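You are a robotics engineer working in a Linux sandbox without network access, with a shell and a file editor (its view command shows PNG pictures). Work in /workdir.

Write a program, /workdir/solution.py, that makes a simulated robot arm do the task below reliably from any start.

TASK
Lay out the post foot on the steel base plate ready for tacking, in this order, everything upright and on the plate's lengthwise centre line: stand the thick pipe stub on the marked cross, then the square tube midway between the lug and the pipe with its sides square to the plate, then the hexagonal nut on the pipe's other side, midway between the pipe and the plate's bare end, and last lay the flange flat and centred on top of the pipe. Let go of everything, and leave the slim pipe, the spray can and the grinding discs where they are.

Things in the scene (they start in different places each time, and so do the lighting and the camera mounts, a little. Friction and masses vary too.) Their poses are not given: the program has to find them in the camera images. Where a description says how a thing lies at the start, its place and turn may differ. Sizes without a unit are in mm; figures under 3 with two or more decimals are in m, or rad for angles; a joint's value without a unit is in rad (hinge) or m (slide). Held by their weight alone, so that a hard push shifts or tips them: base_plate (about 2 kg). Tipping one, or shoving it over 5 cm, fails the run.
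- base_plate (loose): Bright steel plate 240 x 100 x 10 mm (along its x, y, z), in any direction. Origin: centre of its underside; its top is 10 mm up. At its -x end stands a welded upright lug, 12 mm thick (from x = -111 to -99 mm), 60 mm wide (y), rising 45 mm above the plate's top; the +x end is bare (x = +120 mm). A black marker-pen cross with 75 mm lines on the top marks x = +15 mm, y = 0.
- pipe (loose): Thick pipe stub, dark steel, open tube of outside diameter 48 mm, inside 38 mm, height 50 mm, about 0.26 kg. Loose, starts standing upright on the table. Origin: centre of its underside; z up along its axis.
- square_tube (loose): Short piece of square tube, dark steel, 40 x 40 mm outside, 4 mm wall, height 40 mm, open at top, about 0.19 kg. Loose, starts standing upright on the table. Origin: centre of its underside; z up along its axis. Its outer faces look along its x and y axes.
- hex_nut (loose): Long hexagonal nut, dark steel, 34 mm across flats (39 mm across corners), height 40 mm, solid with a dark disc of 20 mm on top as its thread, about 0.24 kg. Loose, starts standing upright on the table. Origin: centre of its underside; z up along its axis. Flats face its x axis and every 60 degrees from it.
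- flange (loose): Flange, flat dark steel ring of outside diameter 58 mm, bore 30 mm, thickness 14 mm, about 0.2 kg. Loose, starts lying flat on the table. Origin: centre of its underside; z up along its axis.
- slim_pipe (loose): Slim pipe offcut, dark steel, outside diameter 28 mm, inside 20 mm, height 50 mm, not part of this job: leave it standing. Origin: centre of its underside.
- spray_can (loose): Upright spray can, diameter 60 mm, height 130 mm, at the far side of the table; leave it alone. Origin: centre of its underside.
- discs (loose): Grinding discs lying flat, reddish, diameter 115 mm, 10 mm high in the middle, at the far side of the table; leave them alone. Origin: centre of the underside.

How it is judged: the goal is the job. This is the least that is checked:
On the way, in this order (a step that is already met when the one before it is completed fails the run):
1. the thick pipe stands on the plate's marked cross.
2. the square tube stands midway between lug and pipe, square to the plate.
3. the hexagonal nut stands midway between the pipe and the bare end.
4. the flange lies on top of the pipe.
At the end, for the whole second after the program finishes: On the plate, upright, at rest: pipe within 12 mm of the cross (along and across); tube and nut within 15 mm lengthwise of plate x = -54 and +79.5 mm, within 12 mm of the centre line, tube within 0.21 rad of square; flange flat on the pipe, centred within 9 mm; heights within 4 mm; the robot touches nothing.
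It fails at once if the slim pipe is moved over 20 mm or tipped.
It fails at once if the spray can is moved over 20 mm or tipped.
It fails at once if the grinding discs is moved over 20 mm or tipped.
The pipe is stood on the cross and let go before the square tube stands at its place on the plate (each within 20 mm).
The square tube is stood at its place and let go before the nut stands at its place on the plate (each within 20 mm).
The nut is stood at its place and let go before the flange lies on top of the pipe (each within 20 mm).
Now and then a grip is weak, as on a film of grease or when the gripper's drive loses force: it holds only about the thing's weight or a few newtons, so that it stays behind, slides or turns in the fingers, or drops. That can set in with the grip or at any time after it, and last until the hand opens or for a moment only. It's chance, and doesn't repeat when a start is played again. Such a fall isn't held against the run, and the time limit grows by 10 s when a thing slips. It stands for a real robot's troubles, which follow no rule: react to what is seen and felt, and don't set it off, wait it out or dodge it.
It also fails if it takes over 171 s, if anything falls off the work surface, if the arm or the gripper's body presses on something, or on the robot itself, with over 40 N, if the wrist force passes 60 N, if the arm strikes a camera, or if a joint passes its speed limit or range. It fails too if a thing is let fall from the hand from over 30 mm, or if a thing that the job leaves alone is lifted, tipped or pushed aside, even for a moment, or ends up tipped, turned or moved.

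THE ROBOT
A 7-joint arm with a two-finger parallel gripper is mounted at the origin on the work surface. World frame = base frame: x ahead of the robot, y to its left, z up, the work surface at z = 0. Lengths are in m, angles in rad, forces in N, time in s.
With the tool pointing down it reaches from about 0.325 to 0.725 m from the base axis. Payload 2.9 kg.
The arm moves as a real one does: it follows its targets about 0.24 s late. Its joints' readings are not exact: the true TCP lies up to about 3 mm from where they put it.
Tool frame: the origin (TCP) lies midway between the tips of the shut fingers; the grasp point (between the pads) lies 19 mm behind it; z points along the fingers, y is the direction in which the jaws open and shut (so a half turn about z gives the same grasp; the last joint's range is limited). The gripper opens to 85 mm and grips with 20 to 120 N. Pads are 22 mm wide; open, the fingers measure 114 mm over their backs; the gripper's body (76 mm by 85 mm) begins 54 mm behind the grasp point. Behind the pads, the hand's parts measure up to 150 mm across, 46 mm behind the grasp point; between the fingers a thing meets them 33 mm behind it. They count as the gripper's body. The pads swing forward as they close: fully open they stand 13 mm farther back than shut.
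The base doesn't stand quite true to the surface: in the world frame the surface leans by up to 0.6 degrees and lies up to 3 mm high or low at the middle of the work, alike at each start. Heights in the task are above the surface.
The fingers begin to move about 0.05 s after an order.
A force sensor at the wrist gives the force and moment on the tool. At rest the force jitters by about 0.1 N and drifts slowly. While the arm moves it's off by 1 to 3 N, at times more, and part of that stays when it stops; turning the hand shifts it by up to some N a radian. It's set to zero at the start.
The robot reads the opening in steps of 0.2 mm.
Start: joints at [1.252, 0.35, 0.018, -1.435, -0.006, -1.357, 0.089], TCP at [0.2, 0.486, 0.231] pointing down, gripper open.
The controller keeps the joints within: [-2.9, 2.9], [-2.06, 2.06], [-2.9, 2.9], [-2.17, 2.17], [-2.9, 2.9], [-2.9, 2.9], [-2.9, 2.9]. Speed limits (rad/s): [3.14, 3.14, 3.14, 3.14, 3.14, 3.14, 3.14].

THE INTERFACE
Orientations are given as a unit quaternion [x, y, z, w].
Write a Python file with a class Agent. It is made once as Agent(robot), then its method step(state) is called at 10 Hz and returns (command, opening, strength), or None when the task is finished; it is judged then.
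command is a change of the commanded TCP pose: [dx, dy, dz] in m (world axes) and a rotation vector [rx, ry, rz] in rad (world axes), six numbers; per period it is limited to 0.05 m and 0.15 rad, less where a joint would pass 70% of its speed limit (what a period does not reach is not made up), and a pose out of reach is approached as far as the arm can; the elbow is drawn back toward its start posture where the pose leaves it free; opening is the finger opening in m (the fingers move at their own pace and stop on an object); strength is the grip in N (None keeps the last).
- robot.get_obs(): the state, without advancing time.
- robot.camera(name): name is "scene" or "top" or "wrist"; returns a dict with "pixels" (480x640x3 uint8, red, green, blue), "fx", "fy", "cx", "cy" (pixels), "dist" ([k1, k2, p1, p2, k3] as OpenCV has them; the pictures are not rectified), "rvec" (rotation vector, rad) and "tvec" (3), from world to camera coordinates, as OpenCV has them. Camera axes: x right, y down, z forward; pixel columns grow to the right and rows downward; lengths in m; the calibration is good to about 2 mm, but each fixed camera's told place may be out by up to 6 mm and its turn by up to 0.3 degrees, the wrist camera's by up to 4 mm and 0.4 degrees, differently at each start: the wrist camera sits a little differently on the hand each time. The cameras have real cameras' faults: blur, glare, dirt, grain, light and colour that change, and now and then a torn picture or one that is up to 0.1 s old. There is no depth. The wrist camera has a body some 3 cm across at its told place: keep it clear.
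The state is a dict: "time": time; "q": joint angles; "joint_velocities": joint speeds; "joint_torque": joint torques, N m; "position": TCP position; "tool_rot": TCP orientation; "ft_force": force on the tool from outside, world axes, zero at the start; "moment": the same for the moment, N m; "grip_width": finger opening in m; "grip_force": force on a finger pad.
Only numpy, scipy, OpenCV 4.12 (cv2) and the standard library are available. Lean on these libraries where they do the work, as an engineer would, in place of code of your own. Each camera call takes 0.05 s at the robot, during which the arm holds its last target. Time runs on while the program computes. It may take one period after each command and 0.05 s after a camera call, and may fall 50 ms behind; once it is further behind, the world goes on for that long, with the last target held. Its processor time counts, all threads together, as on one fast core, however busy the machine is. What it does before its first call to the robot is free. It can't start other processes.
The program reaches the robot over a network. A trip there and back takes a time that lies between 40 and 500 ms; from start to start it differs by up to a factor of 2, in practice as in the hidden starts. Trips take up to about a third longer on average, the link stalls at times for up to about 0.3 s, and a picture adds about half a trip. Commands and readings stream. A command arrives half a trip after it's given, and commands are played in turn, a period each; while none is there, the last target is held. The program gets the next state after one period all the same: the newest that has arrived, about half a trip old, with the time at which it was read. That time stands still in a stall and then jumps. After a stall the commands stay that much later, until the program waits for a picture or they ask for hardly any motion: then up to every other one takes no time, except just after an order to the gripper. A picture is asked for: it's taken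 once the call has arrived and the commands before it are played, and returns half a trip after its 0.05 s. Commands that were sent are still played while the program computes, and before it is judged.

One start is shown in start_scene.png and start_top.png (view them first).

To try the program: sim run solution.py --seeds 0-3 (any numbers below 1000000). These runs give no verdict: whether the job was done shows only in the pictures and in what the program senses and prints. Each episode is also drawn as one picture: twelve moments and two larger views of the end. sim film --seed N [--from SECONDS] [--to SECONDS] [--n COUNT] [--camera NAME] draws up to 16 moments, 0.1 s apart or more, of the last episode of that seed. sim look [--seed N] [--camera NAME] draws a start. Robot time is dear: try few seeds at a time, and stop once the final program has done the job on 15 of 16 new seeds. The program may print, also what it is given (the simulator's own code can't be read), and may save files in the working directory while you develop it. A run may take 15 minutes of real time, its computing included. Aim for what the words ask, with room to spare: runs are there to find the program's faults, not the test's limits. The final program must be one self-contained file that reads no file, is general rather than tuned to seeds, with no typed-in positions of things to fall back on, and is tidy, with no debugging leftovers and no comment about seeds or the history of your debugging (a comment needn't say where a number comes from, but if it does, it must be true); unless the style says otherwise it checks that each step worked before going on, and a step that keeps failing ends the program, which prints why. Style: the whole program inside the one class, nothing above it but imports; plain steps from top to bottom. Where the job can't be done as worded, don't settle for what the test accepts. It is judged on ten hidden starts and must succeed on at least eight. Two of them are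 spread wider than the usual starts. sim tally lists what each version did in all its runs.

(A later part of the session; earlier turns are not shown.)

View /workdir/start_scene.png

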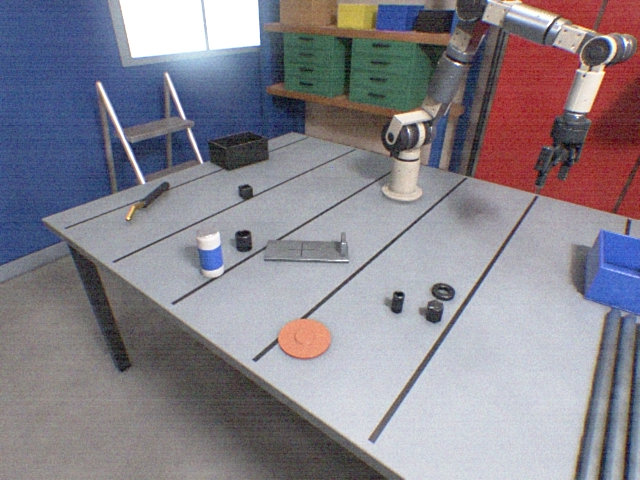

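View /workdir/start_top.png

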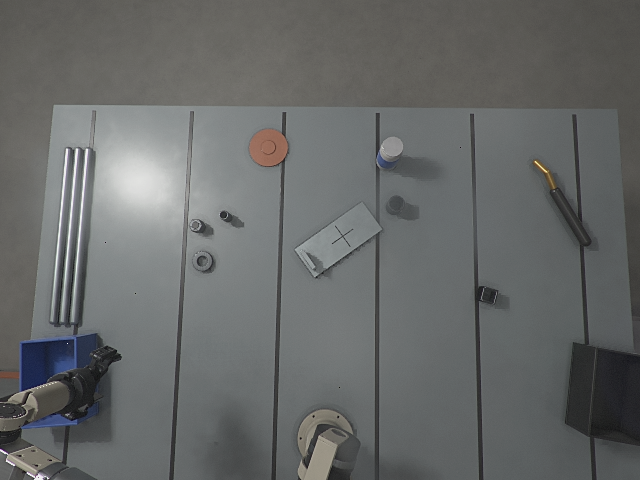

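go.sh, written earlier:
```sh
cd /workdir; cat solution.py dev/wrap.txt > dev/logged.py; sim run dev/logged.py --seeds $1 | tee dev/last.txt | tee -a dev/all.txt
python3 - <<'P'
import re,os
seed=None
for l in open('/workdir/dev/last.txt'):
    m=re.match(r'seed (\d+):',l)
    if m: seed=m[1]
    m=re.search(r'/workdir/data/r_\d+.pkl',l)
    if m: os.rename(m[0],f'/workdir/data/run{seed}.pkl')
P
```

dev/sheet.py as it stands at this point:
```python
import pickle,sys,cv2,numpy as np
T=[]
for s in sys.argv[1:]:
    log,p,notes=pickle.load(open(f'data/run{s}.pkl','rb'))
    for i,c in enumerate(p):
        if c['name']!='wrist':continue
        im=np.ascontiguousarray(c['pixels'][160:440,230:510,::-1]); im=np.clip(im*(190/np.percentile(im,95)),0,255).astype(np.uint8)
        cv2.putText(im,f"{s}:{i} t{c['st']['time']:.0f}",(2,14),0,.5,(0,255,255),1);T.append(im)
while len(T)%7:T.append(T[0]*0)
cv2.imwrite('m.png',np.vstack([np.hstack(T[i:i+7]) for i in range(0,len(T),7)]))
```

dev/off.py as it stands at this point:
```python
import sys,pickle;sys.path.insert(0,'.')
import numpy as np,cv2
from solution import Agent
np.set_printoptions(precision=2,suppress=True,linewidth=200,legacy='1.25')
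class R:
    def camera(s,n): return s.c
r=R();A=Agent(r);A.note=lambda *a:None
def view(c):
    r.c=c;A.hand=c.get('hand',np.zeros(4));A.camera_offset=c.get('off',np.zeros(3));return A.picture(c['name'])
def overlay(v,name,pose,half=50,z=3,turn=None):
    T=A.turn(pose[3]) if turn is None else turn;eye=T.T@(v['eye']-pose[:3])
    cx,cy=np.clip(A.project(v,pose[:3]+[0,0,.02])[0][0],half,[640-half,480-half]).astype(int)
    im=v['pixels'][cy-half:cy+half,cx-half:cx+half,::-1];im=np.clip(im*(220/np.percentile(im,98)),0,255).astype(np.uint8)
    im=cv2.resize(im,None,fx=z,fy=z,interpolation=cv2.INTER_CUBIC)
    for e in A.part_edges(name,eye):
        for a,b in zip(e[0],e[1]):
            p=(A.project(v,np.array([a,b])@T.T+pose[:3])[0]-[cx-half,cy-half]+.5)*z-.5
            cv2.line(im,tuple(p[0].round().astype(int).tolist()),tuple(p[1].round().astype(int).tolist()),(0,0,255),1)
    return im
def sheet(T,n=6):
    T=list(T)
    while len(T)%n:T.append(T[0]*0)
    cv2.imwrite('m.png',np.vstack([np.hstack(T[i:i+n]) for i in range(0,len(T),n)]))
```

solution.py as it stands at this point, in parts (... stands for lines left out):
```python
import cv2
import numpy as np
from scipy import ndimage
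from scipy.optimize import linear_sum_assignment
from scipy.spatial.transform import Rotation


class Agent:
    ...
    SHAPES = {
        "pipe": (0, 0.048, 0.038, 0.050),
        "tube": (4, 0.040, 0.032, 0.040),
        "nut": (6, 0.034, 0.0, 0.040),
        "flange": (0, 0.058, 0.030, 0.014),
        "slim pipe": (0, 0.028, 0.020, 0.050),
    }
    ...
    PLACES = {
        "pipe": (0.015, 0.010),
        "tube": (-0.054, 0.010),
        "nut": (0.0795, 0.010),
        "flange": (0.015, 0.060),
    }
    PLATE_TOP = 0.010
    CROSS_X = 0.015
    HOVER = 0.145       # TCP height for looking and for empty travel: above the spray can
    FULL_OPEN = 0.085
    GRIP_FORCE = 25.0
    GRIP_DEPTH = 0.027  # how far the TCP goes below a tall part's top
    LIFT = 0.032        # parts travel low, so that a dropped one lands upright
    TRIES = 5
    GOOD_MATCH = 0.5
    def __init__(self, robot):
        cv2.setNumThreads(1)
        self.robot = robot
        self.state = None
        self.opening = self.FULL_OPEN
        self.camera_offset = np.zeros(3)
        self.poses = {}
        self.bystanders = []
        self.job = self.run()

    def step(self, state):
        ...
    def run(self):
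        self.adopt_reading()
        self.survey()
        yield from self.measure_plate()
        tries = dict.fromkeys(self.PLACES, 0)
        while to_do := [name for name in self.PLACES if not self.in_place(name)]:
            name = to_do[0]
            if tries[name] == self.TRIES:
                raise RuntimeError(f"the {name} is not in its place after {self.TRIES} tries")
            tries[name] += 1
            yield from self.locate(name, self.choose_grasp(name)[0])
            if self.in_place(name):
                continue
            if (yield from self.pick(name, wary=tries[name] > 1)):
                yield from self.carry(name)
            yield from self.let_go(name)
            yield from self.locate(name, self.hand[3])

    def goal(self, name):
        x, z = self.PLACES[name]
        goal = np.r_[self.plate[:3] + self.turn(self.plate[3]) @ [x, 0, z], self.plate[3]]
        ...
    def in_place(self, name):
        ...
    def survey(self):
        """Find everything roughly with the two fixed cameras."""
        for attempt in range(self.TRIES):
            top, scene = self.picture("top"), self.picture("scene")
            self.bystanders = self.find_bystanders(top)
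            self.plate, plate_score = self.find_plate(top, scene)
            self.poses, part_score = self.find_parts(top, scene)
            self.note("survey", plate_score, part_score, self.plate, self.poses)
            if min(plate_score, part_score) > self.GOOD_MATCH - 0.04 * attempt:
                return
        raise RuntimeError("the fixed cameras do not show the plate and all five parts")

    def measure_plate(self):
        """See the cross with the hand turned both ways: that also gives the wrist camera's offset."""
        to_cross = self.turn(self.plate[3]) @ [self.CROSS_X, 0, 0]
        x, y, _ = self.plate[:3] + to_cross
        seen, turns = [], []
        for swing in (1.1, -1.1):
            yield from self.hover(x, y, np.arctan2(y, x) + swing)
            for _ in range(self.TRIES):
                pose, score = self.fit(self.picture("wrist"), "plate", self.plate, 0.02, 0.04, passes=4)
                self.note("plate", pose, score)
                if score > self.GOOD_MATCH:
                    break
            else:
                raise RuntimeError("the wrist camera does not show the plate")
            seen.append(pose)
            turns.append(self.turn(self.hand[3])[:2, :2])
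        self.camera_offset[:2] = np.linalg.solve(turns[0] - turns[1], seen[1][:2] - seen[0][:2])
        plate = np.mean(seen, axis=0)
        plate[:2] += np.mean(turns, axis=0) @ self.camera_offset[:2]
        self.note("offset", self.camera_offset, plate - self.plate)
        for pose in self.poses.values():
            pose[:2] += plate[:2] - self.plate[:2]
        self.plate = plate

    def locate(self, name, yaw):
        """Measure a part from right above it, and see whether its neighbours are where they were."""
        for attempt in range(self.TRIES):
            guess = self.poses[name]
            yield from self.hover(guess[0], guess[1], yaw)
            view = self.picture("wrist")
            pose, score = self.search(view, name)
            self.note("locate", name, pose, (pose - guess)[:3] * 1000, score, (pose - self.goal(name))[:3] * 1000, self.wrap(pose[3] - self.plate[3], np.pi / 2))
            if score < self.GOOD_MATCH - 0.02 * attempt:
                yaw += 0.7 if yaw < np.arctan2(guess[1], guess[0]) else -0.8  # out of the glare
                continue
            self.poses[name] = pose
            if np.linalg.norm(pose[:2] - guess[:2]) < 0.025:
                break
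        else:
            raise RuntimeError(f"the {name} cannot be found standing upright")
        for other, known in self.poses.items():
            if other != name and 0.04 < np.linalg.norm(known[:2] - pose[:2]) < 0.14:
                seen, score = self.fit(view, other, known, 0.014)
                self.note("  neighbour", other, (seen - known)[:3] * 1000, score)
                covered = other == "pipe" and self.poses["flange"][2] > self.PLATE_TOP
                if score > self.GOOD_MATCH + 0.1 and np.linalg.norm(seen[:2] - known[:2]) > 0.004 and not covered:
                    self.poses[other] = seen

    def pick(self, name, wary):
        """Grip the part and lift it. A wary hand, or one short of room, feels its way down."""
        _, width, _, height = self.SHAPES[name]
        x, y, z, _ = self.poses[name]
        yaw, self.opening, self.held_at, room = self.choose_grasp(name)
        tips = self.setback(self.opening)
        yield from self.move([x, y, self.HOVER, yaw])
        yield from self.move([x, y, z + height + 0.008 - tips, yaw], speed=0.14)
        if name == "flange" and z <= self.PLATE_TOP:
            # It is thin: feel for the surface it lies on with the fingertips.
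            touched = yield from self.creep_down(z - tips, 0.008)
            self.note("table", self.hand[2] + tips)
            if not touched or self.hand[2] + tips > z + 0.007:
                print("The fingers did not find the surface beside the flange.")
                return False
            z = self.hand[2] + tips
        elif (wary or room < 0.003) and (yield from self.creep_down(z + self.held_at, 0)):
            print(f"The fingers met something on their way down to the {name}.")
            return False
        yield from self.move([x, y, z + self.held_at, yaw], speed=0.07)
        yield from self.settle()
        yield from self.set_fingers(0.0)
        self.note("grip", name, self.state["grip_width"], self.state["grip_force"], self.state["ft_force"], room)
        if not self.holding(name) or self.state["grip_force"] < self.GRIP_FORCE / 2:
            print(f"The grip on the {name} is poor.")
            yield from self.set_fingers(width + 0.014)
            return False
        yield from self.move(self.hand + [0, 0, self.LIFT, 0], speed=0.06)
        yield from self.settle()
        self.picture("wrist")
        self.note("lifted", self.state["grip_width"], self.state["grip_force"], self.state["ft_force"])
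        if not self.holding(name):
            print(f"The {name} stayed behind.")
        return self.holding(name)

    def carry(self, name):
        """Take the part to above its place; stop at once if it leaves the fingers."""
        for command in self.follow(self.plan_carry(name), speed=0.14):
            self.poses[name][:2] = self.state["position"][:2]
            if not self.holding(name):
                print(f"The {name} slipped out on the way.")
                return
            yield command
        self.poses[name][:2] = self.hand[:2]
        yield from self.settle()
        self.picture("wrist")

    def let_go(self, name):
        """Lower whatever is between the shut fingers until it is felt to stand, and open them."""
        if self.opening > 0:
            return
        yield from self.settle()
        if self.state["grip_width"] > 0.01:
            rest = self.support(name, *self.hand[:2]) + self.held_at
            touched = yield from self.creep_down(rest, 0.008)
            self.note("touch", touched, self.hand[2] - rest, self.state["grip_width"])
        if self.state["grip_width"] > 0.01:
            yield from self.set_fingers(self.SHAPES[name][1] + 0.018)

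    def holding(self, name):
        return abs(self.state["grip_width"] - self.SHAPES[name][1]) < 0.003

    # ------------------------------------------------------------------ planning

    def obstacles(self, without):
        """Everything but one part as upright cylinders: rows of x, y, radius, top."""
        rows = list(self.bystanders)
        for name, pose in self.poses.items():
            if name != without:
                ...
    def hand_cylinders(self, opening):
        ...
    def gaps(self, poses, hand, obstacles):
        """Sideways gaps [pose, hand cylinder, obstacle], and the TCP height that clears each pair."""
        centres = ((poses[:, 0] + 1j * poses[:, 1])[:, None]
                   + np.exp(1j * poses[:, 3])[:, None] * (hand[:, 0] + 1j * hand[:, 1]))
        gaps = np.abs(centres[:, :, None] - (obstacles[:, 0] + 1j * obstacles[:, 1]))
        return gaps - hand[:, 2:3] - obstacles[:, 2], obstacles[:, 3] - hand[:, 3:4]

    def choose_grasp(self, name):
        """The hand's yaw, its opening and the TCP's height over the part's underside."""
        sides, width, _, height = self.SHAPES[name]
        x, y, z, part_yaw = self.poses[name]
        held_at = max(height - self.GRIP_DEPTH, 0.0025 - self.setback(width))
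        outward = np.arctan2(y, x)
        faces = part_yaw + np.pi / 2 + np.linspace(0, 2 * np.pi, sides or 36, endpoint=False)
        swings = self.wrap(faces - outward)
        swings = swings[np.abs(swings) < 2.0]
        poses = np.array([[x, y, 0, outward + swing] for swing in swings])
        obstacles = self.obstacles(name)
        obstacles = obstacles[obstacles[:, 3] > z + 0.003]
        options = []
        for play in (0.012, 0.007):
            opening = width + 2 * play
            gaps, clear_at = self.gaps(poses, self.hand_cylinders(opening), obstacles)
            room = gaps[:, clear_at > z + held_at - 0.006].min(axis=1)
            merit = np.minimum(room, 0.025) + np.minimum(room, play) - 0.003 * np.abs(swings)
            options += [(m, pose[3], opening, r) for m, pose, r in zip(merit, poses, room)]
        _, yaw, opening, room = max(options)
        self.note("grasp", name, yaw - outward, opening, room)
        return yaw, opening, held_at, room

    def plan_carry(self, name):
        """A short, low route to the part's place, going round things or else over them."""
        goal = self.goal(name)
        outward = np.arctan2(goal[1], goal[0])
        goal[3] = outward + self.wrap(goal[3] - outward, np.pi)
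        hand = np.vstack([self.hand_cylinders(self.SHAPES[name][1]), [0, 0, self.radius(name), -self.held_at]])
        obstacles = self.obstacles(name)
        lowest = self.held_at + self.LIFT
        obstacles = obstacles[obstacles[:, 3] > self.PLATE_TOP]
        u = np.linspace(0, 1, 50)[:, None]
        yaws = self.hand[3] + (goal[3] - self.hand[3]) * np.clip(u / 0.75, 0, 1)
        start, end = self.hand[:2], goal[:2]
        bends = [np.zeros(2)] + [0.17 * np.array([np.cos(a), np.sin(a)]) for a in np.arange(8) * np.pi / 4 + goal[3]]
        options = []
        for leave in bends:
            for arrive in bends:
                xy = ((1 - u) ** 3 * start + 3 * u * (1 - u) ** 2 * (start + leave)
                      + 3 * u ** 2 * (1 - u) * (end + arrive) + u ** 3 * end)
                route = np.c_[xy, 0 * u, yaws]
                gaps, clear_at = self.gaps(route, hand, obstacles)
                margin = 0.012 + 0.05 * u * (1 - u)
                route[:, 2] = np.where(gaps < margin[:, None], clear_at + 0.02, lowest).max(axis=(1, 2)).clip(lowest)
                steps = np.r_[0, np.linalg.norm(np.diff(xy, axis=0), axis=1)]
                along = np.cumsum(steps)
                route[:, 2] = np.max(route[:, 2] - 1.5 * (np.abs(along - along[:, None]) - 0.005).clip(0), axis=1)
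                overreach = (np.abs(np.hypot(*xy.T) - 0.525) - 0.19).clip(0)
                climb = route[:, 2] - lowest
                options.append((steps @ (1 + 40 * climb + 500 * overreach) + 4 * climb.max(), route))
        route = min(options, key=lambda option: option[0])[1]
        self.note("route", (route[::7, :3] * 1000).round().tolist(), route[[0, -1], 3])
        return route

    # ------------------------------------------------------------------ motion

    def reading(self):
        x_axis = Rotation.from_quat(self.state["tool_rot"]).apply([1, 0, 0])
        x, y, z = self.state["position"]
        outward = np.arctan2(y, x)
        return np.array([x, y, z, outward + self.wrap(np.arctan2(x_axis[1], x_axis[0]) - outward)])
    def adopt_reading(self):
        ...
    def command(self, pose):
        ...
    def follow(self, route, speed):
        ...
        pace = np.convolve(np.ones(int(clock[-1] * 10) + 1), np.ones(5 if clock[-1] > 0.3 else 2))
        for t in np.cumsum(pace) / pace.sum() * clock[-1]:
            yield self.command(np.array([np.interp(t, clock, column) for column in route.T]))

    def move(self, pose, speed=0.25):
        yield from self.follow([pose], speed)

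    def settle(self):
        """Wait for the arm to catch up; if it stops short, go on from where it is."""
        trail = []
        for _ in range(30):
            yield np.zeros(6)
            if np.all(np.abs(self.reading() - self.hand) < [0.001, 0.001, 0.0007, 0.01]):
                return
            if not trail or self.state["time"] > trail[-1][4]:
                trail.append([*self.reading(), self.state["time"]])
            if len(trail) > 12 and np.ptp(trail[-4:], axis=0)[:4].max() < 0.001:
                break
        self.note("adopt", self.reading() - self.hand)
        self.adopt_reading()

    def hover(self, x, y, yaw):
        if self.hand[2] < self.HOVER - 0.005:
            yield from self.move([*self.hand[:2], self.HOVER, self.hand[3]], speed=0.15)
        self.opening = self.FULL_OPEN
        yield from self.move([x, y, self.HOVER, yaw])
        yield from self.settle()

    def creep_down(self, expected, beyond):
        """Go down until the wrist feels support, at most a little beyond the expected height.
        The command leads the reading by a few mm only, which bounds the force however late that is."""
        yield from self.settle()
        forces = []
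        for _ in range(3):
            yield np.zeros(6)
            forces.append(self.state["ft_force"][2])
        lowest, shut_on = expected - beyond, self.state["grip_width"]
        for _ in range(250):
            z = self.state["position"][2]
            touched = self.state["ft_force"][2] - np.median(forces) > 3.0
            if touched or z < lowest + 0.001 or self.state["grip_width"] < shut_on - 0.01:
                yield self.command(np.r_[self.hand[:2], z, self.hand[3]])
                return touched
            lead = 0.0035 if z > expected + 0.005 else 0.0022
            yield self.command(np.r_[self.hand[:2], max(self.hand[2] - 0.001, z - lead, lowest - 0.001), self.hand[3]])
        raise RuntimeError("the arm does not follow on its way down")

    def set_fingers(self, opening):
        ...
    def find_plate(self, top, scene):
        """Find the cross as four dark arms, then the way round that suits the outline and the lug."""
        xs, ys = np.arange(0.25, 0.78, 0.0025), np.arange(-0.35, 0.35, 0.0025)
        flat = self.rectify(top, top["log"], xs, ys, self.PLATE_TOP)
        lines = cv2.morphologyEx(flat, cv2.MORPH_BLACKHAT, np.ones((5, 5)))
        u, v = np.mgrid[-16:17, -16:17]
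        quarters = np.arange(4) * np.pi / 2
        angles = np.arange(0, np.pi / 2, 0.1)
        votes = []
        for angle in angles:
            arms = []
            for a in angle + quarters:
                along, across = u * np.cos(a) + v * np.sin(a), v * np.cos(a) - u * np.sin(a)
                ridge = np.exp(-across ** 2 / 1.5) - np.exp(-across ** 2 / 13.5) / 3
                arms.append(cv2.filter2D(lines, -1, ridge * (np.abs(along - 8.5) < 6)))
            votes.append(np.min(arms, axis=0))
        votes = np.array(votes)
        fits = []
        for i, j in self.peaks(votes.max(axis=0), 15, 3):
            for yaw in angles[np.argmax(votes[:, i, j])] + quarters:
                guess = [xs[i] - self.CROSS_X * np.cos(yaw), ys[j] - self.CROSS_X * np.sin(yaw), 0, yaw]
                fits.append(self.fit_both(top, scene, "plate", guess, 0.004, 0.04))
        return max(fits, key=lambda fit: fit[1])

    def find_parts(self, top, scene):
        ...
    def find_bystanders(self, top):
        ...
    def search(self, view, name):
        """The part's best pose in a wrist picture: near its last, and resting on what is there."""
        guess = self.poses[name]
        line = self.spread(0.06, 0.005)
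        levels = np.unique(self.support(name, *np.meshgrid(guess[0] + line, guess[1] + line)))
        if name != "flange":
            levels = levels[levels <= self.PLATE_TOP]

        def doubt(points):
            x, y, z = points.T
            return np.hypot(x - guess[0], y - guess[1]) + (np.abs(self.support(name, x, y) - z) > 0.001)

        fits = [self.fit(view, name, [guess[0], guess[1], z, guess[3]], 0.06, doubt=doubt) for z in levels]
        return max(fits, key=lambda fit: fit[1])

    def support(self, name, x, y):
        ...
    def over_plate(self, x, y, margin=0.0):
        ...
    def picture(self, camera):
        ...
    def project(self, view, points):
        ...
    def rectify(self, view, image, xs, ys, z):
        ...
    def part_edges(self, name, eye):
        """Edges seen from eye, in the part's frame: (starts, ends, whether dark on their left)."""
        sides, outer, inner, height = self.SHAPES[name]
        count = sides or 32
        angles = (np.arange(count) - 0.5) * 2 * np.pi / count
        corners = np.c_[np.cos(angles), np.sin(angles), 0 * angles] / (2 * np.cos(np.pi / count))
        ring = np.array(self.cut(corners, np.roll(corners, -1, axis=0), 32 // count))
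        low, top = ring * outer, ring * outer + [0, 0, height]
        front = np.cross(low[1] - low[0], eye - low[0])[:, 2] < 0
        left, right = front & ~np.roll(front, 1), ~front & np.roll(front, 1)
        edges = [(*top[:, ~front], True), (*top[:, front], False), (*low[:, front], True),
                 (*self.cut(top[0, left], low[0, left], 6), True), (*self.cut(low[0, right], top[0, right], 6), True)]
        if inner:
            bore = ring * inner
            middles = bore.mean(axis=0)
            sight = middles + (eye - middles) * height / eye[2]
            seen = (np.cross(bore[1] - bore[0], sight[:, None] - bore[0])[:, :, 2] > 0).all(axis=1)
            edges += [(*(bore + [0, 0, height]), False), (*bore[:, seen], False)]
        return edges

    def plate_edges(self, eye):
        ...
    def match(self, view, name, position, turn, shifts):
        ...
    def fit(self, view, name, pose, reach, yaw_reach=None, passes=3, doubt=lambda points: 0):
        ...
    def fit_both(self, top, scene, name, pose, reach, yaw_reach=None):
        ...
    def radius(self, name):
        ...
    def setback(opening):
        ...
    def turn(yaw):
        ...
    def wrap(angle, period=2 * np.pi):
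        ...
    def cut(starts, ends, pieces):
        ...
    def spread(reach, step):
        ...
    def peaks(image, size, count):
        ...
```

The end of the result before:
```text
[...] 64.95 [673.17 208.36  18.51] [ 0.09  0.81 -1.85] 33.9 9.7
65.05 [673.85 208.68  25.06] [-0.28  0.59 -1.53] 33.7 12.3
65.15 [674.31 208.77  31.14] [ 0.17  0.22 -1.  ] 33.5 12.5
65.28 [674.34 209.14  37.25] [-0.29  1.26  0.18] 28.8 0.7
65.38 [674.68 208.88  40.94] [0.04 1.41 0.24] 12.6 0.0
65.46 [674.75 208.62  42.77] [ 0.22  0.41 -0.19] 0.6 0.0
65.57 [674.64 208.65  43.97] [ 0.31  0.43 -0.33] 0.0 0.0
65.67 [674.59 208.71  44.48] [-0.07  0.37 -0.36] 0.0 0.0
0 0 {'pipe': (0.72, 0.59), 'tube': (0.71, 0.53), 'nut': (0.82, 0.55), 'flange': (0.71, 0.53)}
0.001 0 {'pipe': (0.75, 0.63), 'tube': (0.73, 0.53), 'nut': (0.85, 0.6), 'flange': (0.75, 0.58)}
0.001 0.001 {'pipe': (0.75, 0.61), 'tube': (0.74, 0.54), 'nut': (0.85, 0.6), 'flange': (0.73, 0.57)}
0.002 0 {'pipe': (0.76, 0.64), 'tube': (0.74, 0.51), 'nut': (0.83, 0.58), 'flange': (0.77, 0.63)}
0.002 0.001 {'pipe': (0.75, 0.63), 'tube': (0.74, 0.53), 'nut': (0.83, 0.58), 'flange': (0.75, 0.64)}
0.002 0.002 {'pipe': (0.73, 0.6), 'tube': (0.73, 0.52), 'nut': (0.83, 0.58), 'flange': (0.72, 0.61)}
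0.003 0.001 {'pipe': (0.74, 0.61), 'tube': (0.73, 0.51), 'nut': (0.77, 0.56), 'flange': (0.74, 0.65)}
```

```bash
cd /workdir; python3 - <<'E'
s=open('solution.py').read()
def rep(a,b):
    global s
    assert s.count(a)==1,(a,s.count(a)); s=s.replace(a,b)
def between(a,b,new):
    global s
    i=s.index(a); j=s.index(b,i); s=s[:i]+new+s[j:]
between('    def pick(self','    # ------------------------------------------------------------------ planning','''    def pick(self, name, wary):
        """Grip the part and lift it. A wary hand, or one short of room, feels its way down."""
        _, width, _, height = self.SHAPES[name]
        x, y, z, _ = self.poses[name]
        yaw, self.opening, room = self.choose_grasp(name)
        grip_z = z + self.held_at(name)
        yield from self.move([x, y, self.HOVER, yaw])
        yield from self.move([x, y, z + height + 0.008 - self.setback(self.opening), yaw], speed=0.14)
        if (wary or room < 0.003) and (yield from self.creep_down(grip_z, 0)):
            print(f"The fingers met something on their way down to the {name}.")
            return False
        yield from self.go_to([x, y, grip_z, yaw], speed=0.07)
        yield from self.set_fingers(0.0)
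        self.note("grip", name, self.state["grip_width"], self.state["grip_force"], self.state["ft_force"], room)
        if not self.holding(name) or self.state["grip_force"] < self.GRIP_FORCE / 2:
            print(f"The grip on the {name} is poor.")
            yield from self.set_fingers(width + 0.014)
            return False
        yield from self.go_to([x, y, grip_z + self.LIFT, yaw], speed=0.06)
        if not self.holding(name):
            print(f"The {name} stayed behind.")
        return self.holding(name)

    def carry(self, name):
        """Take the part to just above its place; stop at once if it leaves the fingers."""
        route = self.plan_carry(name)
        for command in self.follow(route, speed=0.14):
            yield command
            if not self.holding(name):
                print(f"The {name} slipped out on the way.")
                self.poses[name][:2] = self.state["position"][:2]
                return
        yield from self.go_to(route[-1], speed=0.07)
        self.poses[name][:2] = self.hand[:2]

    def let_go(self, name):
        """Lower whatever is between the shut fingers until it is felt to stand, and open them."""
        if self.opening > 0:
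            return
        rest = self.support(name, *self.hand[:2]) + self.held_at(name)
        touched = yield from self.creep_down(rest, 0.009)
        self.note("touch", touched, self.hand[2] - rest, self.state["grip_width"])
        if not self.shut_on_nothing():
            yield from self.set_fingers(self.SHAPES[name][1] + 0.018)

    def holding(self, name):
        return -0.004 < self.state["grip_width"] - self.SHAPES[name][1] < 0.002

    def shut_on_nothing(self):
        return self.state["grip_width"] < 0.01

''')
rep('''    def choose_grasp(self, name):
        """The hand's yaw, its opening and the TCP's height over the part's underside."""
        sides, width, _, height = self.SHAPES[name]
''','''    def held_at(self, name):
        """The TCP's height over the underside of the gripped part; the fingertips stay 3 mm above that."""
        _, width, _, height = self.SHAPES[name]
        return max(height - self.GRIP_DEPTH, 0.003 - self.setback(width))

    def choose_grasp(self, name):
        """The yaw and opening that leave the hand the most room, and that room."""
        sides, width, _, _ = self.SHAPES[name]
''')
rep("        held_at = max(height - self.GRIP_DEPTH, 0.0025 - self.setback(width))\n","")
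rep("z + held_at - 0.006","z + self.held_at(name) - 0.006")
rep("return yaw, opening, held_at, room","return yaw, opening, room")
between('    def plan_carry','    # ------------------------------------------------------------------ motion','''    def plan_carry(self, name):
        """A short, low route to the part's place: the best of a fan of curves, each raised where it must be."""
        goal, held_at = self.goal(name), self.held_at(name)
        outward = np.arctan2(goal[1], goal[0])
        goal[3] = outward + self.wrap(goal[3] - outward, np.pi)  # fingers across the plate
        goal[2] += held_at + self.LIFT - self.PLATE_TOP
        lowest = held_at + self.LIFT
        hand = np.vstack([self.hand_cylinders(self.SHAPES[name][1]), [0, 0, self.radius(name), -held_at]])
        obstacles = self.obstacles(name)
        obstacles = obstacles[obstacles[:, 3] > self.PLATE_TOP]
        u = np.linspace(0, 1, 50)[:, None]
        yaws = self.hand[3] + (goal[3] - self.hand[3]) * np.clip(u / 0.7, 0, 1)
        start, end = self.hand[:2], goal[:2]
        bends = [np.zeros(2)] + [size * np.array([np.cos(a), np.sin(a)])
                                 for size in (0.15, 0.33) for a in goal[3] + np.arange(8) * np.pi / 4]
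        options = []
        for leave, arrive in itertools.product(bends, bends):
            xy = ((1 - u) ** 3 * start + 3 * u * (1 - u) ** 2 * (start + leave)
                  + 3 * u ** 2 * (1 - u) * (end + arrive) + u ** 3 * end)
            steps = np.r_[0, np.linalg.norm(np.diff(xy, axis=0), axis=1)]
            along = np.cumsum(steps)
            margin = 0.011 + 0.08 * np.minimum(along, along[-1] - along).clip(max=0.15)
            gaps, clear_at = self.gaps(np.c_[xy, 0 * u, yaws], hand, obstacles)
            z = np.where(gaps < margin[:, None, None], clear_at + 0.02, 0).max(axis=(1, 2)).clip(lowest)
            z = np.max(z - 1.5 * (np.abs(along - along[:, None]) - 0.005).clip(0), axis=1)
            overreach = (np.abs(np.hypot(*xy.T) - 0.535) - 0.165).clip(0)
            cost = steps @ (1 + 40 * (z - lowest) + 200 * overreach) + 6 * z.max()
            options.append((cost, np.c_[xy, z, yaws]))
        route = min(options, key=lambda option: option[0])[1]
        self.note("route", (route[::7, :3] * 1000).round().tolist(), route[[0, -1], 3])
        return np.vstack([route, goal])

''')
rep("import cv2\n","import itertools\n\nimport cv2\n")
between('    def settle(self','    def creep_down','''    def settle(self):
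        """Wait for the arm to catch up. If it comes to rest well short, go on from there and return False."""
        trail = {}
        for _ in range(30):
            yield np.zeros(6)
            trail[self.state["time"]] = self.reading()
            error = np.abs(self.reading() - self.hand)
            if np.all(error < [0.0012, 0.0012, 0.001, 0.015]):
                return True
            if len(trail) > 10 and np.ptp(list(trail.values())[-4:], axis=0)[:3].max() < 0.001:
                break
        if np.all(error < [0.003, 0.003, 0.003, 0.03]):
            return True
        self.note("adopt", self.reading() - self.hand)
        self.adopt_reading()
        return False

    def go_to(self, pose, speed=0.25):
        for _ in range(2):
            yield from self.move(pose, speed)
            if (yield from self.settle()):
                return

    def look_from(self, x, y, yaw):
        """Take the open hand up and over to x, y, and return a wrist picture."""
        if self.hand[2] < self.HOVER - 0.005:
            yield from self.move([*self.hand[:2], self.HOVER, self.hand[3]], speed=0.15)
        self.opening = self.FULL_OPEN
        yield from self.move([x, y, self.HOVER, yaw])
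        yield from self.settle()
        view = self.picture("wrist")
        self.state = self.robot.get_obs()
        self.hand[:3] += 0.3 * (self.reading() - self.hand)[:3]  # keeps the summed commands true to the arm
        return view

''')
rep('''        lowest, shut_on = expected - beyond, self.state["grip_width"]
''','''        lowest = expected - beyond
''')
rep('self.state["grip_width"] < shut_on - 0.01','self.shut_on_nothing()')
rep('''            yield from self.hover(x, y, np.arctan2(y, x) + swing)
            for _ in range(self.TRIES):
                pose, score = self.fit(self.picture("wrist"), "plate", self.plate, 0.02, 0.04, passes=4)
''','''            for _ in range(self.TRIES):
                view = yield from self.look_from(x, y, np.arctan2(y, x) + swing)
                pose, score = self.fit(view, "plate", self.plate, 0.02, 0.04, passes=4)
''')
rep('''                    break
            else:
                raise RuntimeError("the wrist camera does not''','''                    break
                swing *= 0.9 if swing > 0 else 1.1  # out of the glare
            else:
                raise RuntimeError("the wrist camera does not''')
rep('''            yield from self.hover(guess[0], guess[1], yaw)
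            view = self.picture("wrist")
''','''            view = yield from self.look_from(guess[0], guess[1], yaw)
''')
rep('self.note("locate", name, pose,','self.note("locate", name, pose.copy(),')
rep("        low, top = ring * outer, ring * outer + [0, 0, height]\n","        low = ring * (outer - 0.0015)  # blur makes dark things look a little smaller\n        top = low + [0, 0, height]\n")
rep('''        return max(fits, key=lambda fit: fit[1])

    def support''','''        pose, score = max(fits, key=lambda fit: fit[1])
        for other, known in self.poses.items():
            # A flange that seems to lie on another part must match better than that part does bare.
            if other != name and np.linalg.norm(known[:2] - pose[:2]) < self.radius(other):
                self.note("rival", other, self.fit(view, other, known, 0.004)[1], score)
                if self.fit(view, other, known, 0.004)[1] > score:
                    return pose, 0.0
        return pose, score

    def support''')
rep('''            yield from self.locate(name, self.hand[3])
''','''            yield from self.locate(name, self.hand[3])
        for name in self.PLACES:
            off = np.linalg.norm((self.poses[name] - self.goal(name))[:2])
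            print(f"The {name} is seen {1000 * off:.1f} mm from its place.")
''')
open('dev/src.py','w').write(s)
E
sed -i 's/from solution import Agent/from src import Agent/' dev/off.py
sed -i 's/,held_at=getattr(s.a,.held_at.,None)//' dev/wrap.txt
sed -i 's/cat solution.py dev\/wrap.txt/cat dev\/src.py dev\/wrap.txt $2/' dev/go.sh
cat > dev/inject.txt <<'E'

_Logged = Agent
class Agent(_Logged):
    LIFT = 0.027
    _done = None
    def carry(s, name):
        if s._done is None: s._done=set(); s._rng=np.random.default_rng()
        first = name not in s._done and len(s._done) < 4 and s._rng.random()<0.75; s._done.add(name)
        trig = s._rng.uniform(.03,.16); s._left = 0
        for c in super().carry(name):
            d=np.linalg.norm(s.hand[:2]-s.goal(name)[:2])
            if first and (d<trig if name!='flange' else d<.17):
                first=False; s._left=3; s.opening=s.SHAPES[name][1]+.0015; print('INJECT',name,round(d,3),s.hand)
            elif s._left>0:
                s._left-=1
                if s._left==0: s.opening=0.0
            yield c
        s.opening=0.0
E
cat > dev/t5.py <<'E'
from off import *
import time
for s in sys.argv[1:]:
    log,p,notes=pickle.load(open(f'data/run{s}.pkl','rb'))
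    for t,k,a in notes:
        if a[0]=='locate' and a[2][2]>0 and a[1] in('pipe','flange'):
            v=view(p[k-1]);g=a[2].copy()
            print(s,a[1],'pipe model',round(A.fit(v,'pipe',[g[0],g[1],.01,0],.004)[1],2),'flange model',round(A.fit(v,'flange',[g[0],g[1],.06,0],.02)[1],2))
    A.note=lambda *a:print('    ',a[1:])
    for t,k,a in notes:
        if a[0]=='route':
            c=p[k-1];A.poses=c['poses'];A.plate=c['plate'];A.hand=c['hand'];b=[n[2] for n in notes if n[2][0]=='bystanders'][-1];A.bystanders=[[*b[1],.04,.13],[*b[2],.064,.01]]
            n=min(A.PLACES,key=lambda n:np.linalg.norm(A.poses[n][:2]-A.hand[:2]));t0=time.time();A.plan_carry(n)
    print(time.time()-t0)
E
python3 dev/t5.py 3 4 5 6 7 8; bash dev/go.sh 9-11 dev/inject.txt
```

```text
3 pipe pipe model 0.83 flange model 0.36
3 flange pipe model 0.43 flange model 0.82
     ([[459.0, 202.0, 55.0], [459.0, 191.0, 55.0], [460.0, 162.0, 55.0], [461.0, 123.0, 55.0], [463.0, 80.0, 55.0], [464.0, 41.0, 55.0], [465.0, 12.0, 55.0], [465.0, 1.0, 55.0]], array([0.35, 0.51]))
     ([[644.0, 235.0, 45.0], [627.0, 227.0, 45.0], [584.0, 205.0, 45.0], [527.0, 171.0, 45.0], [468.0, 127.0, 45.0], [420.0, 77.0, 45.0], [395.0, 23.0, 45.0], [405.0, -33.0, 45.0]], array([0.73, 0.51]))
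     ([[370.0, -294.0, 45.0], [395.0, -237.0, 45.0], [430.0, -189.0, 45.0], [469.0, -146.0, 45.0], [505.0, -105.0, 45.0], [530.0, -64.0, 45.0], [538.0, -19.0, 45.0], [521.0, 32.0, 45.0]], array([-0.92,  0.51]))
     ([[616.0, -321.0, 30.0], [616.0, -318.0, 30.0], [615.0, -307.0, 30.0], [608.0, -284.0, 30.0], [593.0, -246.0, 30.0], [567.0, -188.0, 30.0], [526.0, -107.0, 30.0], [467.0, 1.0, 80.0]], array([-0.52,  0.52]))
0.03660130500793457
4 pipe pipe model 0.75 flange model 0.39
4 flange pipe model 0.42 flange model 0.66
     ([[493.0, 386.0, 55.0], [500.0, 381.0, 55.0], [517.0, 365.0, 55.0], [538.0, 333.0, 55.0], [556.0, 283.0, 55.0], [566.0, 212.0, 55.0], [561.0, 117.0, 55.0], [536.0, -4.0, 55.0]], array([0.7 , 0.51]))
     ([[481.0, 267.0, 45.0], [483.0, 261.0, 45.0], [491.0, 243.0, 45.0], [503.0, 215.0, 45.0], [519.0, 178.0, 45.0], [541.0, 134.0, 45.0], [566.0, 84.0, 45.0], [596.0, 30.0, 45.0]], array([0.52, 0.51]))
     ([[678.0, 204.0, 45.0], [577.0, 140.0, 45.0], [513.0, 86.0, 45.0], [479.0, 41.0, 45.0], [467.0, 7.0, 45.0], [469.0, -17.0, 45.0], [476.0, -31.0, 45.0], [480.0, -36.0, 45.0]], array([-0.48,  0.51]))
     ([[425.0, -196.0, 30.0], [470.0, -170.0, 30.0], [498.0, -151.0, 30.0], [512.0, -135.0, 39.0], [518.0, -117.0, 68.0], [521.0, -92.0, 70.0], [526.0, -56.0, 80.0], [538.0, -3.0, 80.0]], array([-0.35,  0.52]))
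0.0370631217956543
5 pipe pipe model 0.68 flange model 0.45
5 flange pipe model 0.29 flange model 0.6
     ([[442.0, 405.0, 55.0], [415.0, 338.0, 55.0], [405.0, 254.0, 55.0], [409.0, 164.0, 55.0], [428.0, 77.0, 55.0], [460.0, 6.0, 55.0], [505.0, -39.0, 55.0], [562.0, -48.0, 55.0]], array([ 0.7 , -1.35]))
     ([[609.0, 264.0, 45.0], [624.0, 206.0, 45.0], [637.0, 158.0, 45.0], [645.0, 117.0, 45.0], [643.0, 84.0, 45.0], [629.0, 57.0, 45.0], [598.0, 36.0, 45.0], [547.0, 20.0, 45.0]], array([-0.2 , -1.35]))
     ([[490.0, -266.0, 45.0], [495.0, -257.0, 45.0], [507.0, -235.0, 45.0], [524.0, -205.0, 45.0], [542.0, -172.0, 45.0], [559.0, -141.0, 45.0], [571.0, -119.0, 45.0], [576.0, -111.0, 45.0]], array([-0.36, -1.35]))
     ([[503.0, -395.0, 30.0], [507.0, -376.0, 30.0], [515.0, -326.0, 30.0], [527.0, -259.0, 30.0], [540.0, -185.0, 46.0], [552.0, -117.0, 73.0], [560.0, -68.0, 80.0], [564.0, -49.0, 80.0]], array([-0.7 , -1.35]))
0.03600621223449707
6 pipe pipe model 0.64 flange model 0.31
6 flange pipe model 0.35 flange model 0.73
     ([[330.0, 375.0, 55.0], [414.0, 286.0, 55.0], [473.0, 216.0, 55.0], [509.0, 160.0, 55.0], [529.0, 111.0, 55.0], [537.0, 65.0, 55.0], [538.0, 16.0, 55.0], [537.0, -42.0, 55.0]], array([ 0.87, -0.79]))
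     ([[503.0, -399.0, 45.0], [496.0, -382.0, 45.0], [481.0, -337.0, 47.0], [464.0, -273.0, 47.0], [449.0, -197.0, 47.0], [445.0, -120.0, 45.0], [456.0, -49.0, 45.0], [488.0, 7.0, 45.0]], array([-1.33, -0.79]))
     ([[588.0, 180.0, 45.0], [593.0, 171.0, 45.0], [605.0, 146.0, 45.0], [619.0, 108.0, 45.0], [629.0, 62.0, 45.0], [630.0, 12.0, 45.0], [616.0, -39.0, 45.0], [582.0, -88.0, 45.0]], array([ 0.6 , -0.79]))
     ([[468.0, -276.0, 30.0], [472.0, -263.0, 30.0], [482.0, -229.0, 30.0], [496.0, -184.0, 30.0], [511.0, -134.0, 67.0], [525.0, -89.0, 80.0], [535.0, -55.0, 80.0], [538.0, -42.0, 80.0]], array([-0.52, -0.79]))
0.036298274993896484
7 pipe pipe model 0.75 flange model 0.4
7 flange pipe model 0.33 flange model 0.74
     ([[608.0, -260.0, 55.0], [602.0, -243.0, 55.0], [588.0, -199.0, 55.0], [569.0, -139.0, 55.0], [547.0, -74.0, 55.0], [528.0, -14.0, 55.0], [514.0, 30.0, 55.0], [508.0, 47.0, 55.0]], array([-0.35,  1.42]))
     ([[530.0, 325.0, 45.0], [446.0, 252.0, 45.0], [411.0, 198.0, 45.0], [414.0, 161.0, 45.0], [439.0, 136.0, 45.0], [474.0, 123.0, 45.0], [505.0, 117.0, 45.0], [519.0, 115.0, 45.0]], array([1.21, 1.42]))
     ([[623.0, 301.0, 45.0], [652.0, 245.0, 45.0], [663.0, 182.0, 45.0], [658.0, 118.0, 45.0], [638.0, 61.0, 45.0], [604.0, 15.0, 45.0], [557.0, -13.0, 45.0], [498.0, -17.0, 45.0]], array([0.68, 1.42]))
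     ([[345.0, 282.0, 30.0], [347.0, 270.0, 30.0], [352.0, 239.0, 30.0], [363.0, 197.0, 30.0], [382.0, 149.0, 30.0], [411.0, 103.0, 40.0], [453.0, 67.0, 80.0], [509.0, 47.0, 80.0]], array([0.7 , 1.42]))
0.03591132164001465
8 pipe pipe model 0.71 flange model 0.39
8 flange pipe model 0.41 flange model 0.75
     ([[361.0, 296.0, 55.0], [367.0, 282.0, 55.0], [383.0, 247.0, 55.0], [405.0, 199.0, 55.0], [429.0, 146.0, 55.0], [452.0, 98.0, 55.0], [468.0, 63.0, 55.0], [474.0, 49.0, 55.0]], array([ 0.7 , -1.34]))
     ([[583.0, -316.0, 45.0], [555.0, -271.0, 45.0], [565.0, -209.0, 45.0], [594.0, -142.0, 45.0], [621.0, -78.0, 45.0], [627.0, -30.0, 45.0], [590.0, -6.0, 45.0], [490.0, -18.0, 45.0]], array([-0.08, -1.34]))
     ([[306.0, -353.0, 45.0], [361.0, -240.0, 45.0], [386.0, -144.0, 45.0], [393.0, -63.0, 45.0], [392.0, 3.0, 45.0], [395.0, 53.0, 45.0], [414.0, 90.0, 45.0], [459.0, 112.0, 45.0]], array([-0.44,  1.81]))
     ([[538.0, 240.0, 30.0], [545.0, 183.0, 30.0], [540.0, 138.0, 46.0], [528.0, 103.0, 80.0], [511.0, 78.0, 80.0], [494.0, 61.0, 80.0], [480.0, 51.0, 80.0], [475.0, 48.0, 80.0]], array([ 0.35, -1.34]))
0.036652565002441406
seed 9: ran (126.34 s, 1.5 s of it while the program computed)
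  peaks (forces smoothed over 0.04 s; joint_speed as a share of its limit): {'wrist_N': 10.31, 'joint_speed': 0.32}
  printed:
    0.0 survey 0.8411 0.6461 [ 0.5905 -0.0722  0.      1.7508] 
    5.5 adopt [ 0.006  -0.0026  0.0018 -0.0051]
    10.0 offset [-0.0014  0.0024  0.    ] [-0.0058 -0.0001  0.     -0.01  ]
    13.3 locate pipe [ 0.3537 -0.3611  0.      0.    ] [ 1.5 -3.   0. ] 0.8081 [-228.4423 -303.5828  -10.    ] -0.17
    16.8 grip pipe 0.0472 26.7774 [-0.9256 -0.4523  6.4626] 0.2121
    INJECT pipe 0.096 [ 0.5246 -0.134   0.05   -1.3798]
    The pipe slipped out on the way.
    22.3 touch False 0.0175 0.0
    25.4 locate pipe [ 0.5078 -0.1583  0.      0.    ] [-28.  -35.5   0. ] 0.5705 [ -74.3586 -100.7433  -10.    ] -0.17
    27.1 locate pipe [ 0.5073 -0.1583  0.      0.    ] [-0.5  0.   0. ] 0.5664 [ -74.8586 -100.7433  -10.    ] -0.17
    29.8 locate pipe [ 0.5073 -0.1583  0.      0.    ] [0. 0. 0.] 0.6702 [ -74.8586 -100.7433  -10.    ] -0.17
    37.7 grip pipe 0.0467 26.881 [-0.4467 -0.4714  2.6463] 0.058
    46.3 touch True -0.0003 0.0467
    49.1 locate pipe [ 0.5837 -0.0575  0.01    0.    ] [ 1.5  0.  10. ] 0.7082 [1.5 0.  0. ] -0.17
    52.1 locate tube [0.5472 0.3409 0.     0.52  ] [-3.  1.  0.] 0.7334 [-46.6159 466.4226 -10.    ] 0.35
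    59.8 grip tube 0.0396 26.7619 [-0.399   0.4591  0.1218] 0.0317
    INJECT tube 0.153 [ 0.4596 -0.0515  0.04   -0.9221]
    The tube slipped out on the way.
    67.9 touch False 0.0269 0.0
    70.9 locate tube [ 0.465  -0.0411  0.      0.92  ] [ 1. 16.  0.] 0.5662 [-128.8618   84.395   -10.    ] 0.75
    73.3 locate tube [ 0.4635 -0.0421  0.      0.88  ] [-1.5 -1.   0. ] 0.7041 [-130.3618   83.395   -10.    ] 0.71
    84.1 grip tube 0.0398 25.9757 [ 0.385  -0.5045  3.8601] 0.0253
    96.0 touch True -0.0013 0.0398
    99.0 locate tube [ 0.5959 -0.1265  0.01    0.2   ] [ 2. -1. 10.] 0.7395 [ 2. -1.  0.] 0.03
    103.1 locate nut [0.3957 0.3564 0.     0.08  ] [-2.5  0.5  0. ] 0.8685 [-175.53   350.347  -10.   ] -0.09
    106.6 grip nut 0.0339 25.7262 [-0.6728 -0.6108 -2.4218] 0.1659
    INJECT nut 0.028 [ 0.5589  0.0308  0.04   -1.4008]
    113.2 touch False 0.0169 0.0
    115.8 locate nut [0.5653 0.0656 0.     0.16  ] [-6.  59.5  0. ] 0.3947 [ -6.   59.5 -10. ] -0.01
    117.9 locate nut [0.5708 0.0621 0.     0.2   ] [-0.5 56.   0. ] 0.3774 [ -0.5  56.  -10. ] 0.03
    120.2 locate nut [ 0.5718  0.0616  0.     -0.36  ] [ 0.5 55.5  0. ] 0.2658 [  0.5  55.5 -10. ] -0.53
    122.4 locate nut [0.5983 0.0381 0.01   0.16  ] [27. 32. 10.] 0.2685 [27. 32.  0.] -0.01
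    124.8 locate nut [0.5713 0.0661 0.     0.16  ] [ 0. 60.  0.] 0.3078 [  0.  60. -10.] -0.01
    Stopped: the nut cannot be found standing upright
    /workdir/data/r_8034746851.pkl
seed 10: ran (106.62 s, 0.85 s of it while the program computed)
  peaks (forces smoothed over 0.04 s; joint_speed as a share of its limit): {'wrist_N': 15.32, 'joint_speed': 0.31}
  printed:
    0.0 survey 0.8454 0.7047 [0.4643 0.0492 0.     4.0816] 
    5.1 adopt [ 0.0062 -0.0023  0.0031 -0.0047]
    9.6 offset [ 0.001  -0.0028  0.    ] [-0.0005  0.0024  0.     -0.005 ]
    12.9 locate pipe [0.611  0.3039 0.     0.    ] [-2.5  3.5  0. ] 0.7419 [156.0831 264.3191 -10.    ] 0.6358
    16.5 grip pipe 0.0471 26.9767 [ 0.7777 -0.244   3.559 ] 0.0712
    26.2 touch True 0.0003 0.0471
    29.4 locate pipe [0.4564 0.0411 0.01   0.    ] [ 1.5  1.5 10. ] 0.7834 [1.5 1.5 0. ] 0.6358
    31.8 locate tube [ 0.4655 -0.2006  0.      0.08  ] [ 4. -3.  0.] 0.8163 [ -30.3903 -295.6983  -10.    ] 0.7158
    35.5 grip tube 0.0396 26.872 [ 0.4178 -0.0316  6.8791] 0.0292
    45.0 touch True 0.0006 0.0396
    48.0 locate tube [0.4968 0.0956 0.01   0.92  ] [ 1.   0.5 10. ] 0.734 [1.  0.5 0. ] -0.015
    50.8 locate nut [0.3685 0.3384 0.     0.04  ] [-3. 10.  0.] 0.8881 [-48.1156 350.7157 -10.    ] 0.6758
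    54.9 grip nut 0.0337 26.3255 [0.7667 0.1203 2.0661] 0.0775
    65.1 touch True -0.0012 0.0337
    68.0 locate nut [ 0.4171 -0.0128  0.01    0.4   ] [ 0.5 -0.5 10. ] 0.8422 [ 0.5 -0.5  0. ] -0.535
    71.1 locate flange [ 0.544  -0.2431  0.      0.    ] [ 4.5 -1.5  0. ] 0.8085 [  87.5831 -284.1809  -60.    ] 0.6358
    74.5 grip flange 0.0571 27.6622 [-1.6802  1.2298 13.7081] 0.0818
    INJECT flange 0.159 [ 0.5127 -0.108   0.0254  0.2406]
    The flange slipped out on the way.
    79.7 touch False 0.0682 0.0
    82.5 locate flange [ 0.52   -0.1268  0.      0.    ] [ 11. -32.   0.] 0.693 [  63.6471 -167.8477  -60.    ] 0.6358
    84.3 locate flange [ 0.52   -0.1278  0.      0.    ] [ 0. -1.  0.] 0.808 [  63.6471 -168.8477  -60.    ] 0.6358
    86.5 locate flange [ 0.5205 -0.1288  0.      0.    ] [ 0.5 -1.   0. ] 0.7933 [  64.1471 -169.8477  -60.    ] 0.6358
    92.8 grip flange 0.056 28.1389 [1.1408 0.432  6.5527] 0.0675
    102.5 touch True 0.0011 0.056
    105.1 rival pipe 0.4371 0.7582
    105.1 locate flange [0.4564 0.0411 0.06   0.    ] [ 0.  0. 60.] 0.7582 [0. 0. 0.] 0.6358
    The pipe is seen 2.1 mm from its place.
    The tube is seen 1.1 mm from its place.
    The nut is seen 0.7 mm from its place.
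    The flange is seen 0.0 mm from its place.
    Done: the post foot is laid out.
    /workdir/data/r_8015870487.pkl
seed 11: ran (165.81 s, 1.48 s of it while the program computed)
  peaks (forces smoothed over 0.04 s; joint_speed as a share of its limit): {'wrist_N': 21.14, 'joint_speed': 0.28}
  printed:
    0.0 survey 0.9523 0.725 [0.4922 0.0455 0.     3.3216] 
    5.2 adopt [ 0.0056 -0.0017  0.0031 -0.0034]
    9.3 offset [0.0017 0.0014 0.    ] [0.0066 0.0021 0.     0.0025]
    12.4 locate pipe [0.6111 0.3571 0.     0.    ] [0.5 1.  0. ] 0.802 [127.0499 312.2423 -10.    ] -0.1825
    15.7 grip pipe 0.0476 26.7808 [-0.2483  0.4453  3.6306] 0.0399
    INJECT pipe 0.027 [0.4906 0.0711 0.05   0.1825]
    21.7 touch True 0.0179 0.0461
    24.4 locate pipe [0.491  0.0443 0.01   0.    ] [ 7.  -0.5 10. ] 0.7652 [ 7.  -0.5 -0. ] -0.1825
    25.5 locate pipe [0.491  0.0443 0.01   0.    ] [0. 0. 0.] 0.7933 [ 7.  -0.5 -0. ] -0.1825
    32.9 grip pipe 0.0478 26.7727 [-0.3879  0.7247  6.6027] 0.0928
    38.9 touch True 0.0002 0.0478
    41.5 locate pipe [0.485  0.0443 0.01   0.    ] [ 1.  -0.5  0. ] 0.8066 [ 1.  -0.5 -0. ] -0.1825
    44.1 locate tube [ 0.5126  0.3716  0.     -0.6   ] [0.  1.5 0. ] 0.8194 [-39.3042 314.2196 -10.    ] -0.7825
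    47.9 grip tube 0.0396 27.2169 [-0.1564  0.2201  4.5113] 0.1654
    INJECT tube 0.111 [0.5345 0.1671 0.04   0.1825]
    The tube slipped out on the way.
    52.6 touch False 0.0169 0.0
    55.9 locate tube [0.5414 0.1861 0.     0.24  ] [ 5.  30.5  0. ] 0.7517 [-10.4437 128.7493 -10.    ] 0.0575
    57.2 locate tube [0.5419 0.1851 0.     0.24  ] [ 0.5 -1.   0. ] 0.7564 [ -9.9437 127.7493 -10.    ] 0.0575
    58.3 locate tube [0.5414 0.1846 0.     0.2   ] [-0.5 -0.5  0. ] 0.7938 [-10.4437 127.2493 -10.    ] 0.0175
    66.6 grip tube 0.0396 26.2347 [-0.5796  0.3751  4.2815] 0.0251
    74.5 touch True -0.0001 0.0396
    77.3 locate tube [0.5534 0.0564 0.01   0.2   ] [ 1.5 -1.  10. ] 0.9062 [ 1.5 -1.  -0. ] 0.0175
    80.2 locate nut [ 0.3606  0.2361  0.     -0.4   ] [0. 0. 0.] 0.9424 [-60.0213 202.9483 -10.    ] -0.5825
    85.0 grip nut 0.0337 25.9472 [-0.1542  0.8547  2.8123] 0.1116
    INJECT nut 0.106 [0.3906 0.1346 0.04   0.1657]
    The nut slipped out on the way.
    89.0 touch False 0.0171 0.0
    91.7 locate nut [ 0.3878  0.1416  0.     -0.36  ] [-10.5  25.    0. ] 0.6689 [-32.8297 108.4889 -10.    ] -0.5425
    92.6 locate nut [ 0.3873  0.1416  0.     -0.4   ] [-0.5  0.   0. ] 0.709 [-33.3297 108.4889 -10.    ] -0.5825
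    95.0 locate nut [ 0.3883  0.1416  0.     -0.32  ] [1. 0. 0.] 0.7063 [-32.3297 108.4889 -10.    ] -0.5025
    103.4 grip nut 0.0337 26.1577 [-0.3547  0.5468  4.5842] 0.0313
    111.9 touch True -0.0008 0.0337
    115.1 locate nut [ 0.4231  0.0331  0.01   -0.36  ] [ 2.5  0.  10. ] 1.0109 [ 2.5  0.  -0. ] -0.5425
    118.1 locate flange [ 0.5511 -0.3614  0.      0.    ] [ 2.5 -3.5  0. ] 0.732 [  66.0499 -405.7577  -60.    ] -0.1825
    121.2 grip flange 0.0564 27.7776 [-0.5244  0.6753  8.4894] 0.1144
    INJECT flange 0.163 [ 0.5136 -0.116   0.0254  0.1825]
    The flange slipped out on the way.
    126.2 touch False 0.0451 0.0
    129.1 locate flange [ 0.5184 -0.1436  0.      0.    ] [  6. -44.   0.] 0.7284 [  33.3333 -187.9058  -60.    ] -0.1825
    130.6 locate flange [ 0.5199 -0.1451  0.      0.    ] [ 1.5 -1.5  0. ] 0.6205 [  34.8333 -189.4058  -60.    ] -0.1825
    132.7 locate flange [ 0.5174 -0.1596  0.      0.    ] [ -2.5 -14.5   0. ] 0.5795 [  32.3333 -203.9058  -60.    ] -0.1825
    The fingers met something on their way down to the flange.
    140.2 locate flange [ 0.5174 -0.1601  0.      0.    ] [ 0.  -0.5  0. ] 0.6171 [  32.3333 -204.4058  -60.    ] -0.1825
    140.8 locate flange [ 0.5174 -0.1601  0.      0.    ] [0. 0. 0.] 0.6004 [  32.3333 -204.4058  -60.    ] -0.1825
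    The fingers met something on their way down to the flange.
    148.2 locate flange [ 0.5169 -0.1601  0.      0.    ] [-0.5  0.   0. ] 0.6062 [  31.8333 -204.4058  -60.    ] -0.1825
    148.7 locate flange [ 0.5174 -0.1601  0.      0.    ] [0.5 0.  0. ] 0.6104 [  32.3333 -204.4058  -60.    ] -0.1825
    The fingers met something on their way down to the flange.
    156.2 locate flange [ 0.5174 -0.1601  0.      0.    ] [0. 0. 0.] 0.6139 [  32.3333 -204.4058  -60.    ] -0.1825
    156.8 locate flange [ 0.5169 -0.1601  0.      0.    ] [-0.5  0.   0. ] 0.6042 [  31.8333 -204.4058  -60.    ] -0.1825
    The fingers met something on their way down to the flange.
    164.4 locate flange [ 0.5174 -0.1601  0.      0.    ] [0.5 0.  0. ] 0.6124 [  32.3333 -204.4058  -60.    ] -0.1825
    Stopped: the flange is not in its place after 5 tries
    /workdir/data/r_8075867752.pkl
seed 9 drawn, picture: /workdir/pics/film_22_9.png
seed 10 drawn, picture: /workdir/pics/film_22_10.png
seed 11 drawn, picture: /workdir/pics/film_22_11.png
3 run
```

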